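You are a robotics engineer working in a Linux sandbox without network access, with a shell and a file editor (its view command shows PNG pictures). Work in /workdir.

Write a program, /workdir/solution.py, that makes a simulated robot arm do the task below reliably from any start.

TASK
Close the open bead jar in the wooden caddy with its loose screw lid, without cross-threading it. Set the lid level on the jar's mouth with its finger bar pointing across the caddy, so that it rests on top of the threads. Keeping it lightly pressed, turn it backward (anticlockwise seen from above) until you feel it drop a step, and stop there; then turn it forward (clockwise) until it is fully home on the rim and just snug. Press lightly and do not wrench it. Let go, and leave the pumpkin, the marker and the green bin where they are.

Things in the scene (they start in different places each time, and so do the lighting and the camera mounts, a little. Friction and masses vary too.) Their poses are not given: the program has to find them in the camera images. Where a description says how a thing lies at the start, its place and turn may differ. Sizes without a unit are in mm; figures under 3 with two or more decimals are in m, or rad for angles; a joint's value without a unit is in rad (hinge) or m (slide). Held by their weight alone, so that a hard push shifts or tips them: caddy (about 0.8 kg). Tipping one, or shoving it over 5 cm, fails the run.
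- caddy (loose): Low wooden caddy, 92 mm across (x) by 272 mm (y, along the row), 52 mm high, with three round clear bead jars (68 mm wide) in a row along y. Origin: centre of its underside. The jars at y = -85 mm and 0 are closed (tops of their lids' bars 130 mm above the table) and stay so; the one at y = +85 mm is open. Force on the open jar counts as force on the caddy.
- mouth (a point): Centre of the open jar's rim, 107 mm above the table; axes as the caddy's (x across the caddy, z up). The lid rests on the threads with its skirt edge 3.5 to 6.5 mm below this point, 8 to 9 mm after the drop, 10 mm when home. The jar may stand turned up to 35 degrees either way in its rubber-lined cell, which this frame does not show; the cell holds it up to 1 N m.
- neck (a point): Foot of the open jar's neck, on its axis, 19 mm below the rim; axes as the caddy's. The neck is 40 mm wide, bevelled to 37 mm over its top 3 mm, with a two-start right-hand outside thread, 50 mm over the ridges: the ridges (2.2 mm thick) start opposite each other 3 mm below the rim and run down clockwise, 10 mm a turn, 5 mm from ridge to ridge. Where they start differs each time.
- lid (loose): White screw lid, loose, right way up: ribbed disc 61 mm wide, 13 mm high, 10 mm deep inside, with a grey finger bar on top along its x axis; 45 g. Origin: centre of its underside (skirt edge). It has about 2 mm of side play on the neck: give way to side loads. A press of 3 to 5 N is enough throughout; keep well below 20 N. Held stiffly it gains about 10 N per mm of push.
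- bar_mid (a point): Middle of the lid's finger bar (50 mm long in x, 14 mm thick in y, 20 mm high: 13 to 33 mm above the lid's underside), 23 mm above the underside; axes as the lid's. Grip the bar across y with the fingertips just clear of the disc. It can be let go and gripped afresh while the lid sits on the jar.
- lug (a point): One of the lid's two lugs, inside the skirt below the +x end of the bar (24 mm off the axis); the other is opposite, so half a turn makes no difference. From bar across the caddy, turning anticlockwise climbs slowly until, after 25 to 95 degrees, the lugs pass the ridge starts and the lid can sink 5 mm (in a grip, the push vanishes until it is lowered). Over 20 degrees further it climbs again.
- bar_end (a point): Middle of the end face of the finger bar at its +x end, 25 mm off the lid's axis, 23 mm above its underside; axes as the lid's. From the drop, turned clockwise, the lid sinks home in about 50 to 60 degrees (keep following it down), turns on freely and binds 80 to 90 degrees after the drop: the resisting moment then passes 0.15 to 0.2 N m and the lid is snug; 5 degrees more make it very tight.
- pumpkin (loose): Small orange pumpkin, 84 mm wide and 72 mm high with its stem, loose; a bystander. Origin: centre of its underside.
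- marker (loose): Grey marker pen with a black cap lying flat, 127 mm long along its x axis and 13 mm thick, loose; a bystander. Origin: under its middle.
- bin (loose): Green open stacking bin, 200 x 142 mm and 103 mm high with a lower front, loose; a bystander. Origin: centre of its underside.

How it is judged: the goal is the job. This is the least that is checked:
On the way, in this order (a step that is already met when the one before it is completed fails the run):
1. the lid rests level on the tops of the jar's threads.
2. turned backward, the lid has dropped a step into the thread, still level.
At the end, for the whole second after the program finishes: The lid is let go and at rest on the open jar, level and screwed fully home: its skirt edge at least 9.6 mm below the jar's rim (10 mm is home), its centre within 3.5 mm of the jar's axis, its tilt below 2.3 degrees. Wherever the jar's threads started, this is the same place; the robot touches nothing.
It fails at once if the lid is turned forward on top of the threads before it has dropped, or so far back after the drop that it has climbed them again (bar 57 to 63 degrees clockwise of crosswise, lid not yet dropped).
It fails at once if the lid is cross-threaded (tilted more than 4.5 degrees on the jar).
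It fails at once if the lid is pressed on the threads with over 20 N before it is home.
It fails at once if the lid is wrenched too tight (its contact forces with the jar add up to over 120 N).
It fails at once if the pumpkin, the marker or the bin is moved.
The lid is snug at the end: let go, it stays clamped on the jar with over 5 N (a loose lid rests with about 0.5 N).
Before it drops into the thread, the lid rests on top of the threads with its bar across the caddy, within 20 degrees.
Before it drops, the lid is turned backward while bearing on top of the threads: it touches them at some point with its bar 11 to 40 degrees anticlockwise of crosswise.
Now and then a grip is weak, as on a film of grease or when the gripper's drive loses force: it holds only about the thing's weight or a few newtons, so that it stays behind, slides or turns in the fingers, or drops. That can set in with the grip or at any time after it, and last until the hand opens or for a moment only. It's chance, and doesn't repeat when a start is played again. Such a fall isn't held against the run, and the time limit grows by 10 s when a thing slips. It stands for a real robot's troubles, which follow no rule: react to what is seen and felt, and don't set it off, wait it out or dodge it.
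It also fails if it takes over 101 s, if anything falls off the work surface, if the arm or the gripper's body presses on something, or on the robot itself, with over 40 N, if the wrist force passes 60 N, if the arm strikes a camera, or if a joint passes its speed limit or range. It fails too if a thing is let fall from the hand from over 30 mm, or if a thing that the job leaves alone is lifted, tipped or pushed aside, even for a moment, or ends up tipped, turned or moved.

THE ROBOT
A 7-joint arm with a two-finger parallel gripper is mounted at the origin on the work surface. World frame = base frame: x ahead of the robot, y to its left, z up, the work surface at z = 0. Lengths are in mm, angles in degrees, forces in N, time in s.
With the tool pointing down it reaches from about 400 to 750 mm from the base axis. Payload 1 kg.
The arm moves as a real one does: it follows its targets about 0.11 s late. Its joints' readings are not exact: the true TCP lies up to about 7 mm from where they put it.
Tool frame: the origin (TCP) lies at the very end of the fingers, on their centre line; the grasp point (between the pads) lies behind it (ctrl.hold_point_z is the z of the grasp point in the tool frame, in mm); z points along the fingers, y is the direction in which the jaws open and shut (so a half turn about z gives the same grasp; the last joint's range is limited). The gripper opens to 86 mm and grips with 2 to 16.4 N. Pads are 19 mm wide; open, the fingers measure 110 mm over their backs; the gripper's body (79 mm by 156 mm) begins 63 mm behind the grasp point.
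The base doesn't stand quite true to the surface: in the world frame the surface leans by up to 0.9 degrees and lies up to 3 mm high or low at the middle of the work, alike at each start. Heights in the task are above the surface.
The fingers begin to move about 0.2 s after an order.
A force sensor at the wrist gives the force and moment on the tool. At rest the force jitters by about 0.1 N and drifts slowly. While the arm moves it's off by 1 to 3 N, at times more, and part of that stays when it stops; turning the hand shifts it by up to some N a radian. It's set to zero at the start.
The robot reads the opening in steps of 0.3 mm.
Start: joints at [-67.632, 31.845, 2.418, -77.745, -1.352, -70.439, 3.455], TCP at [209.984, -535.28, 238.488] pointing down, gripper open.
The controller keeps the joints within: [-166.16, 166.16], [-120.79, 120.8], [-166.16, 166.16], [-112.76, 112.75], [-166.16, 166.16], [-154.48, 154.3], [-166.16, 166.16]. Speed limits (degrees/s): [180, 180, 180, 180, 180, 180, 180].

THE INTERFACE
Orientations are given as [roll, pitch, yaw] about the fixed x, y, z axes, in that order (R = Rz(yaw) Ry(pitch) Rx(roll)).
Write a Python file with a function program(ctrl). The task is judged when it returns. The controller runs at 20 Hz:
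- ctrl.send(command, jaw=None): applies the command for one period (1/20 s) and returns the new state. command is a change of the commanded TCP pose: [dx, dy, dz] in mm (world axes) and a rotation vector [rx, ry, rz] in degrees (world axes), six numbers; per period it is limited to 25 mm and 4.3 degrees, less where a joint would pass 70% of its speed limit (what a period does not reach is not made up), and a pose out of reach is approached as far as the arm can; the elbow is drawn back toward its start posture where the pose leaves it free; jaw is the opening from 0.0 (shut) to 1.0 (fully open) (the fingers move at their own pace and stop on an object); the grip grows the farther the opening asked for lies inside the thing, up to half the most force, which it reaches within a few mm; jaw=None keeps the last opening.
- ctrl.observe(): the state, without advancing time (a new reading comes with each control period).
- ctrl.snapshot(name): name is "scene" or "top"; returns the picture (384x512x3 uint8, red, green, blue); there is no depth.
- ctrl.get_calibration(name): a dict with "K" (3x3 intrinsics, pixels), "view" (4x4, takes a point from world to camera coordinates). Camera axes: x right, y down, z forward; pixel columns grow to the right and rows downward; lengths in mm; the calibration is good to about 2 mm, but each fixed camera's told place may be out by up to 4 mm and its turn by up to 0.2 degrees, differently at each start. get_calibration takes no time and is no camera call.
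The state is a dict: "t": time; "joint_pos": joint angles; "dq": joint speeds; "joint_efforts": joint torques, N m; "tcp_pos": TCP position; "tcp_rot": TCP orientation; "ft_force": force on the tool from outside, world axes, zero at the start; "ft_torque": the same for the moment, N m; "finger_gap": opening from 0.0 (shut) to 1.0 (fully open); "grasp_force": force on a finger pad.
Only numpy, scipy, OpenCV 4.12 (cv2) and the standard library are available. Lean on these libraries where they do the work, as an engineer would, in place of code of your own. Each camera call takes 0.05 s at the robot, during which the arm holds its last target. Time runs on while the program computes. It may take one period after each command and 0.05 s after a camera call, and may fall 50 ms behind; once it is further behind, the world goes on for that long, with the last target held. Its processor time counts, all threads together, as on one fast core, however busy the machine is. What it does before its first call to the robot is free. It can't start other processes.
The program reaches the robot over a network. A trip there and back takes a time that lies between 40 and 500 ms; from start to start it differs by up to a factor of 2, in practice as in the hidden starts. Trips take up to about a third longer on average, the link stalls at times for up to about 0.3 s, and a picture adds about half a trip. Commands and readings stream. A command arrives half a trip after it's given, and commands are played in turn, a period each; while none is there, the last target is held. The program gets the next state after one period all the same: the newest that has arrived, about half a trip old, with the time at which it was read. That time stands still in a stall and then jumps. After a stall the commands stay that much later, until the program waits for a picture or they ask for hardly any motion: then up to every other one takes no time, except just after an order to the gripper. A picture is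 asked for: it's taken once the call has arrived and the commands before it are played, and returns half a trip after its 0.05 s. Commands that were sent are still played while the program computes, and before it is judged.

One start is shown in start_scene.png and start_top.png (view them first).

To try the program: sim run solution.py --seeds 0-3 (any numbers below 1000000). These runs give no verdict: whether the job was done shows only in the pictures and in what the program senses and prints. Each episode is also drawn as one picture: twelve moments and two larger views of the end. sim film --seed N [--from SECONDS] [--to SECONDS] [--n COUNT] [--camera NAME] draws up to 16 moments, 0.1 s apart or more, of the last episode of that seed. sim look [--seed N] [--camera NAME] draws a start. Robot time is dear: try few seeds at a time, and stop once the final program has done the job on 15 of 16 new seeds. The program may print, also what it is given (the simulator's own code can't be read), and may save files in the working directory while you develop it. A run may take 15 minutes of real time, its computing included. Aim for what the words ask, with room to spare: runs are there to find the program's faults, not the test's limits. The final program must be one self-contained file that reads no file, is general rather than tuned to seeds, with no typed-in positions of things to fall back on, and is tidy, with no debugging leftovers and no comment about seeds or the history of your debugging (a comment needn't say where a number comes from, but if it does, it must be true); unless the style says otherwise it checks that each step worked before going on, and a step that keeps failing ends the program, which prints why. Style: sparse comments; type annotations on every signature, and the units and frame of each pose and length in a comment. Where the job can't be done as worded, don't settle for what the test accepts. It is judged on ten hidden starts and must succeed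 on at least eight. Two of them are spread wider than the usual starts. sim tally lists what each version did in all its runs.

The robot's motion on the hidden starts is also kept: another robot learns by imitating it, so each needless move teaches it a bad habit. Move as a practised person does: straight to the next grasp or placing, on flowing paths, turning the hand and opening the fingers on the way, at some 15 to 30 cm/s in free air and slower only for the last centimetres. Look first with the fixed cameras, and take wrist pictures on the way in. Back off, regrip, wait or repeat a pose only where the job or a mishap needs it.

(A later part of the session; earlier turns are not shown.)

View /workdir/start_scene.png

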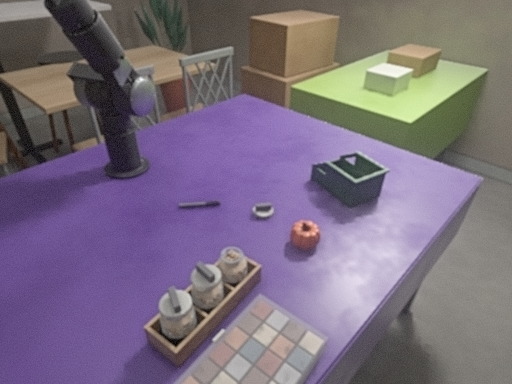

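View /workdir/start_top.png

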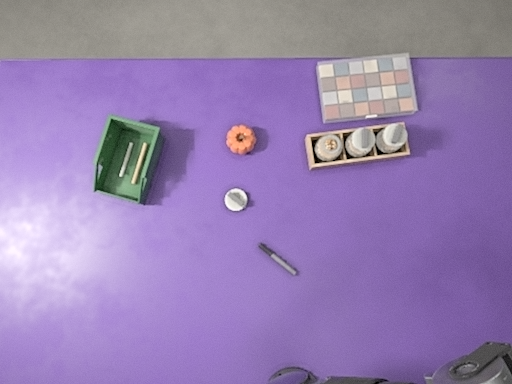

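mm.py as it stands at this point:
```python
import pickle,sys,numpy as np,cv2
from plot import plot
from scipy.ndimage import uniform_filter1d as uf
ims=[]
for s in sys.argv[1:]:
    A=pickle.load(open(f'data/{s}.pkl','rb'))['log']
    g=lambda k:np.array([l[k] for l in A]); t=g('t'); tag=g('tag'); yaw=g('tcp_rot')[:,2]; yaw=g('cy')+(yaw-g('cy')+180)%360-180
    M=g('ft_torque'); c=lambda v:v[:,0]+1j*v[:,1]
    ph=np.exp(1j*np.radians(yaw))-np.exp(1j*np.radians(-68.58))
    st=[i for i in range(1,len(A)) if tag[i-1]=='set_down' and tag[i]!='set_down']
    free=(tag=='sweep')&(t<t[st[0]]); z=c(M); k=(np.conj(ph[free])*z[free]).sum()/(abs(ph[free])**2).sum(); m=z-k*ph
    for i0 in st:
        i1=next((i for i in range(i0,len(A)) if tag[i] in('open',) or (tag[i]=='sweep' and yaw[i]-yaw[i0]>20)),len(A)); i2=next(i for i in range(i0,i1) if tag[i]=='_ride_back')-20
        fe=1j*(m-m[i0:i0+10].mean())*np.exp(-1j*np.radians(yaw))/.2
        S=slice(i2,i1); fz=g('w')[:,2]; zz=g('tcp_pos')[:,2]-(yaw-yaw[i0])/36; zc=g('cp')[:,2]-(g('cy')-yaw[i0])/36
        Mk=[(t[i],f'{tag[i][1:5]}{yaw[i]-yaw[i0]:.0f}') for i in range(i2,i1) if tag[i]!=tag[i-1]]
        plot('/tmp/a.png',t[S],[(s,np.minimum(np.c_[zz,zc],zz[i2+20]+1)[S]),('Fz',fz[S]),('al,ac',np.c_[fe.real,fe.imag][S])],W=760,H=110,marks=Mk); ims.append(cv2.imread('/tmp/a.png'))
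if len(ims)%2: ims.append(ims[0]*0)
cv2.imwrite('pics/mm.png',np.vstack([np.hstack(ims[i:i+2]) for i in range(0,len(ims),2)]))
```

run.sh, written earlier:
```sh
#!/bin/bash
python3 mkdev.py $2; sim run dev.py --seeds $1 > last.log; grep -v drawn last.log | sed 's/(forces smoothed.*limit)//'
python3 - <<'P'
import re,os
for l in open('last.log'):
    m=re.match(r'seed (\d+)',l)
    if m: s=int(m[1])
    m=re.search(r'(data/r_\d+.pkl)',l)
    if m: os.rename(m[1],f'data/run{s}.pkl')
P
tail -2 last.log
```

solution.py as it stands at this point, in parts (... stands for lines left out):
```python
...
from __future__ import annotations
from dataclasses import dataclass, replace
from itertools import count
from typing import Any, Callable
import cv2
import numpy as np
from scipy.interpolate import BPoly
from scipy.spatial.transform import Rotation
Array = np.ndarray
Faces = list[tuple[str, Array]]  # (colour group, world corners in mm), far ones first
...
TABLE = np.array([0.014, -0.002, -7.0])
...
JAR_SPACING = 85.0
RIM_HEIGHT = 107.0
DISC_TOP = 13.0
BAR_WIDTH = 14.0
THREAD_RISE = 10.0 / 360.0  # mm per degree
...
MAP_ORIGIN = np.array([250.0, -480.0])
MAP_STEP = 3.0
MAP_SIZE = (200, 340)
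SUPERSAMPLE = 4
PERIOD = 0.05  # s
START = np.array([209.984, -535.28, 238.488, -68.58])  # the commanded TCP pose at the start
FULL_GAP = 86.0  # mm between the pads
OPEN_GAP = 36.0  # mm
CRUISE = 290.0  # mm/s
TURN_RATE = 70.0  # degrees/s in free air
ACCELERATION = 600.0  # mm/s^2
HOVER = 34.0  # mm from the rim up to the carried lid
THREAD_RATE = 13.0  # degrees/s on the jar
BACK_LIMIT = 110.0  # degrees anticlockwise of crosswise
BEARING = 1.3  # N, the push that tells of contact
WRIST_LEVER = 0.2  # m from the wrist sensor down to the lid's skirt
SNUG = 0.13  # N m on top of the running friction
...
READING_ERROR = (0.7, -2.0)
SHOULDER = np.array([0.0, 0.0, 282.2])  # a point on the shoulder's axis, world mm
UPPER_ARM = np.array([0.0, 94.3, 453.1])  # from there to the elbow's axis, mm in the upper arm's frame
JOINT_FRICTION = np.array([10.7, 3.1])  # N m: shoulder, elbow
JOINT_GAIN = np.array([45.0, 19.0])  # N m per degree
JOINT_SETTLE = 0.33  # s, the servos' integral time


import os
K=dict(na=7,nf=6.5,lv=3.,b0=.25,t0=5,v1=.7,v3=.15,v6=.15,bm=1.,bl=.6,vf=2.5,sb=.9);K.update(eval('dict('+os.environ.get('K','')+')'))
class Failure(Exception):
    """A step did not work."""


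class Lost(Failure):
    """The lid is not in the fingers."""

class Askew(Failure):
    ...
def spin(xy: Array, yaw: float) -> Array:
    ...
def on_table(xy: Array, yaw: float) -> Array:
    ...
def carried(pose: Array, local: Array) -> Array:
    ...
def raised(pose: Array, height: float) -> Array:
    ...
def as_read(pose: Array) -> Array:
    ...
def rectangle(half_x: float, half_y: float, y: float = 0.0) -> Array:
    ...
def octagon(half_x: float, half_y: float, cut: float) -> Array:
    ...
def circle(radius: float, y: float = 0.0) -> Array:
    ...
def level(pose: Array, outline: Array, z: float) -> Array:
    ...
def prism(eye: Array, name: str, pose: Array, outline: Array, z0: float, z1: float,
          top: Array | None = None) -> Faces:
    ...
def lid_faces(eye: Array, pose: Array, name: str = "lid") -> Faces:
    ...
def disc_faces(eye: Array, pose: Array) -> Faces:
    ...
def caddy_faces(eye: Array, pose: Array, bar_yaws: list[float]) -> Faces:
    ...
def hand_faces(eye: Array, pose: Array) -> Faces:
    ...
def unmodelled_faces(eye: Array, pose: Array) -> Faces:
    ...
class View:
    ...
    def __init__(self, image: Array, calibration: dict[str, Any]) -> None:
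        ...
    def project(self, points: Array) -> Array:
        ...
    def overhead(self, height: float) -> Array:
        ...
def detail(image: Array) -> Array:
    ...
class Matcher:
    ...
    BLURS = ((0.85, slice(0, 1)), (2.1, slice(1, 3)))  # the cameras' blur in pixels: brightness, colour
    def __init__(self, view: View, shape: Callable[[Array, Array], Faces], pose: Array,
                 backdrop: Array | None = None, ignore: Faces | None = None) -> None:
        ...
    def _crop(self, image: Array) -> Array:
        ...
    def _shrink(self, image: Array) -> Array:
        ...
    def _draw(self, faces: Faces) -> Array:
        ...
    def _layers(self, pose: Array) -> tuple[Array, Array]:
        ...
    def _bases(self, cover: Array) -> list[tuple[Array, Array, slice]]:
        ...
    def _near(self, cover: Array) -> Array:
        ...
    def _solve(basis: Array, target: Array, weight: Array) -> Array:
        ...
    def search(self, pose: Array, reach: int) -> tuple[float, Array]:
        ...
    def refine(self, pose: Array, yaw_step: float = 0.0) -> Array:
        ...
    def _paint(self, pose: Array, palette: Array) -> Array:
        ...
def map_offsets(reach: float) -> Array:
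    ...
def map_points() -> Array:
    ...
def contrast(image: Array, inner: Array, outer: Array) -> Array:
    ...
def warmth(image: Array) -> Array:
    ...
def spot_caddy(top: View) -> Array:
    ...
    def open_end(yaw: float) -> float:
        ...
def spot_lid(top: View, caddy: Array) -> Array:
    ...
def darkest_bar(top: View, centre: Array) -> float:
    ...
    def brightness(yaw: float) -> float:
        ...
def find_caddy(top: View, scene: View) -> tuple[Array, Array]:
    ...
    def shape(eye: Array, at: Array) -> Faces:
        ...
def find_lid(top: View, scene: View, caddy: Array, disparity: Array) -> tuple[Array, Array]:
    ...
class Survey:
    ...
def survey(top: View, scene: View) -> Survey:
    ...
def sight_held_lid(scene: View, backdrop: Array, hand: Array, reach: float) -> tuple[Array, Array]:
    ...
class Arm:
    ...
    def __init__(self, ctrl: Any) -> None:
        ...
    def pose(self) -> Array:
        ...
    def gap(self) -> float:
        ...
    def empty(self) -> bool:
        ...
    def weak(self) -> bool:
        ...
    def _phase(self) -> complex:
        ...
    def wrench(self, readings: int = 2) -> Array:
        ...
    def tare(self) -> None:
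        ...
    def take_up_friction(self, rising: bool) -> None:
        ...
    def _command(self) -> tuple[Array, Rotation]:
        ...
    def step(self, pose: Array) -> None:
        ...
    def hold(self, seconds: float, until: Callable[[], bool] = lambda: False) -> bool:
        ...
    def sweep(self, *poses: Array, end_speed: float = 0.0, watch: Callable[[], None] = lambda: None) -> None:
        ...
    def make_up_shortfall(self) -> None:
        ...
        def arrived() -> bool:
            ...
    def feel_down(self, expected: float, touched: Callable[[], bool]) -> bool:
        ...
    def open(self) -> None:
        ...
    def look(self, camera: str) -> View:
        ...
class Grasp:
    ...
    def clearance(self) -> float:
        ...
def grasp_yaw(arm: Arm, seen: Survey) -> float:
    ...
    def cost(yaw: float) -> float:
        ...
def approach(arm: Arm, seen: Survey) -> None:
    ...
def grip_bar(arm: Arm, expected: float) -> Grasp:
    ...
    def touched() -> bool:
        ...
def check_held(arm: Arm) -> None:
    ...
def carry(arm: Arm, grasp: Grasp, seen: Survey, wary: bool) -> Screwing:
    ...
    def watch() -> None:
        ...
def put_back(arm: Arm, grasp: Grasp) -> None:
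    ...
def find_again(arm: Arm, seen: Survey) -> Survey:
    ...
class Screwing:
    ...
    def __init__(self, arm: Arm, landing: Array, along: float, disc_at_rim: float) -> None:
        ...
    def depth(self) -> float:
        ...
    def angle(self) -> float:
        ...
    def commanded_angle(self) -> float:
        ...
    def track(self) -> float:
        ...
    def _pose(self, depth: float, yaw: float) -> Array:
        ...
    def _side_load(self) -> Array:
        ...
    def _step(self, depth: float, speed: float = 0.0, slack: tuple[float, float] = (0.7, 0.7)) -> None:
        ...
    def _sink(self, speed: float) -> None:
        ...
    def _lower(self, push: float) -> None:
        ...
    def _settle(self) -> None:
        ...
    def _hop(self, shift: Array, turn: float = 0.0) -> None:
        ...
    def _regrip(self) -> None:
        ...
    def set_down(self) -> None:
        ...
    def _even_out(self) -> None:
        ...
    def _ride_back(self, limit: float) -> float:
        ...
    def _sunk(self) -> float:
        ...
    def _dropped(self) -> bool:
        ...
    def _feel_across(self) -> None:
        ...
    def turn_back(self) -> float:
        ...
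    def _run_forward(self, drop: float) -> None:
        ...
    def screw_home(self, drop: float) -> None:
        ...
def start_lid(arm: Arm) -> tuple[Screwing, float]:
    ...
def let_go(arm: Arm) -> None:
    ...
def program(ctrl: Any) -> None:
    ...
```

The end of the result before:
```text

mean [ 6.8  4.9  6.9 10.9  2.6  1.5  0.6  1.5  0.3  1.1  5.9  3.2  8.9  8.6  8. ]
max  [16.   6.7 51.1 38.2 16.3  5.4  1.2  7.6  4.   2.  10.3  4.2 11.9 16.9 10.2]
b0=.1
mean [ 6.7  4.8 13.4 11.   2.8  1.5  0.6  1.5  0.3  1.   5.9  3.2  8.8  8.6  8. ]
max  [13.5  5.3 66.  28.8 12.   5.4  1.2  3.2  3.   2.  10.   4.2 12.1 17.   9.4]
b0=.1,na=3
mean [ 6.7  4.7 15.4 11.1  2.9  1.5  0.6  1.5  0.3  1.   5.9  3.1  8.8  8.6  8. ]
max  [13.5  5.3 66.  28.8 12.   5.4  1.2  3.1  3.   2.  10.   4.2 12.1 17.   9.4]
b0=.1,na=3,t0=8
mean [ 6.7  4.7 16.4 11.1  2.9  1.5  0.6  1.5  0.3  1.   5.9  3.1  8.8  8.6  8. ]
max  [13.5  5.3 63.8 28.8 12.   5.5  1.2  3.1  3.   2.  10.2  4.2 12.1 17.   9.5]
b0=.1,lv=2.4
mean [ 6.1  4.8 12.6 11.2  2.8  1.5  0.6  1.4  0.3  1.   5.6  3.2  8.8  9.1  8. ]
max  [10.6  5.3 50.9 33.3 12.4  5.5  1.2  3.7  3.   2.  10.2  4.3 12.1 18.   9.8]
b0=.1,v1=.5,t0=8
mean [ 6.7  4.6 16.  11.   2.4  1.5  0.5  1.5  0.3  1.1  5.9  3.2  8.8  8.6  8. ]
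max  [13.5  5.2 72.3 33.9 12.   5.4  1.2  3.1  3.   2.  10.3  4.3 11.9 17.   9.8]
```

```bash
cd /workdir && export OMP_NUM_THREADS=1; nproc; for k in "lv=2.4" "lv=2.4,na=10" "lv=2.4,na=10,v1=1" "lv=2.4,na=10,v1=1,t0=2" "lv=2.4,na=10,b0=.35" "lv=2.4,na=99"; do echo $k; K="$k" python3 tg.py 120 | grep -v min; done
```

```text
1
lv=2.4
mean [ 6.1  4.9  4.6 10.9  2.6  1.5  0.6  1.4  0.3  1.   5.6  3.2  8.8  9.   8. ]
max  [10.6  5.4 43.6 29.5 12.   5.5  1.2  4.   3.   2.  10.2  4.3 12.1 18.   9.5]
lv=2.4,na=10
mean [ 6.1  4.9  3.4 10.9  2.5  1.5  0.5  1.4  0.3  1.   5.6  3.2  8.8  9.   8. ]
max  [10.6  5.4 34.5 28.8 12.   5.5  0.9  3.4  3.   2.  10.4  4.3 12.2 18.   9.5]
lv=2.4,na=10,v1=1
mean [ 6.2  5.   2.9 11.1  2.9  1.5  0.6  1.5  0.3  1.   5.6  3.1  8.9  9.   8. ]
max  [10.6  5.6 32.7 28.8 12.   5.5  1.2  3.9  3.   2.  10.2  4.3 12.1 18.   9.6]
lv=2.4,na=10,v1=1,t0=2
mean [ 6.2  5.   2.7 11.1  2.9  1.5  0.6  1.5  0.3  1.   5.6  3.1  8.9  9.   8. ]
max  [10.6  5.6 30.9 28.8 12.   5.5  1.2  3.6  3.   2.  10.2  4.3 12.1 18.   9.5]
lv=2.4,na=10,b0=.35
mean [ 6.2  5.   1.8 10.6  2.2  1.5  0.5  1.5  0.3  1.1  5.6  3.3  8.8  9.   7.9]
max  [10.6  6.  30.9 27.7 12.   5.4  0.9  3.5  3.   2.   9.3  4.3 12.2 18.   9.5]
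lv=2.4,na=99
mean [ 6.1  4.9  3.2 10.9  2.5  1.5  0.5  1.4  0.3  1.   5.6  3.2  8.8  9.   8. ]
max  [10.6  5.4 34.5 28.8 12.   5.5  0.9  3.4  3.   2.  10.4  4.3 12.2 18.   9.5]
```

```bash
cd /workdir && export OMP_NUM_THREADS=1; sed -i 's/K=dict(na=7,nf=6.5,lv=3.,b0=.25,t0=5,v1=.7/K=dict(na=10,nf=6.5,lv=2.5,b0=.3,t0=5,v1=.8/' solution.py; cp solution.py withK.py; cat > unK.py <<'P'
import re
s=open('withK.py').read(); a=s.index('import os\n'); b=s.index('class Failure'); exec(s[a:b]); s=s[:a]+s[b:]
open('solution.py','w').write(re.sub(r"K\['(\w+)'\]",lambda m:repr(K[m[1]]),s))
P
python3 unK.py; ./run.sh 6,8,14,3; python3 mm.py run3 run8 run14 run6
```

View /workdir/pics/mm.png

```text
seed 6: ran (34.27 s, 0.67 s of it while the program computed)
  peaks : {'wrist_N': 6.43, 'joint_speed': 0.35}
  printed:
    The lid dropped 4.9 mm after 101 degrees.
    The lid is snug 87 degrees on, 9.8 mm below the rim.
    data/r_1799232439999519032.pkl
seed 8: ran (33.16 s, 0.83 s of it while the program computed)
  peaks : {'wrist_N': 9.16, 'joint_speed': 0.47}
  printed:
    The lid dropped 4.9 mm after 89 degrees.
    The lid is snug 84 degrees on, 9.7 mm below the rim.
    data/r_1799232439070832537.pkl
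seed 14: ran (31.35 s, 0.95 s of it while the program computed)
  peaks : {'wrist_N': 8.64, 'joint_speed': 0.5}
  printed:
    The lid dropped 4.8 mm after 73 degrees.
    The lid is snug 83 degrees on, 9.5 mm below the rim.
    data/r_1799232439897606628.pkl
seed 3: ran (29.14 s, 0.84 s of it while the program computed)
  peaks : {'wrist_N': 5.32, 'joint_speed': 0.19}
  printed:
    The lid dropped 4.9 mm after 36 degrees.
    The lid is snug 84 degrees on, 9.7 mm below the rim.
    data/r_1799232438128249293.pkl
4 run
seed 14 drawn, picture: /workdir/pics/film_48_14.png
4 run
```

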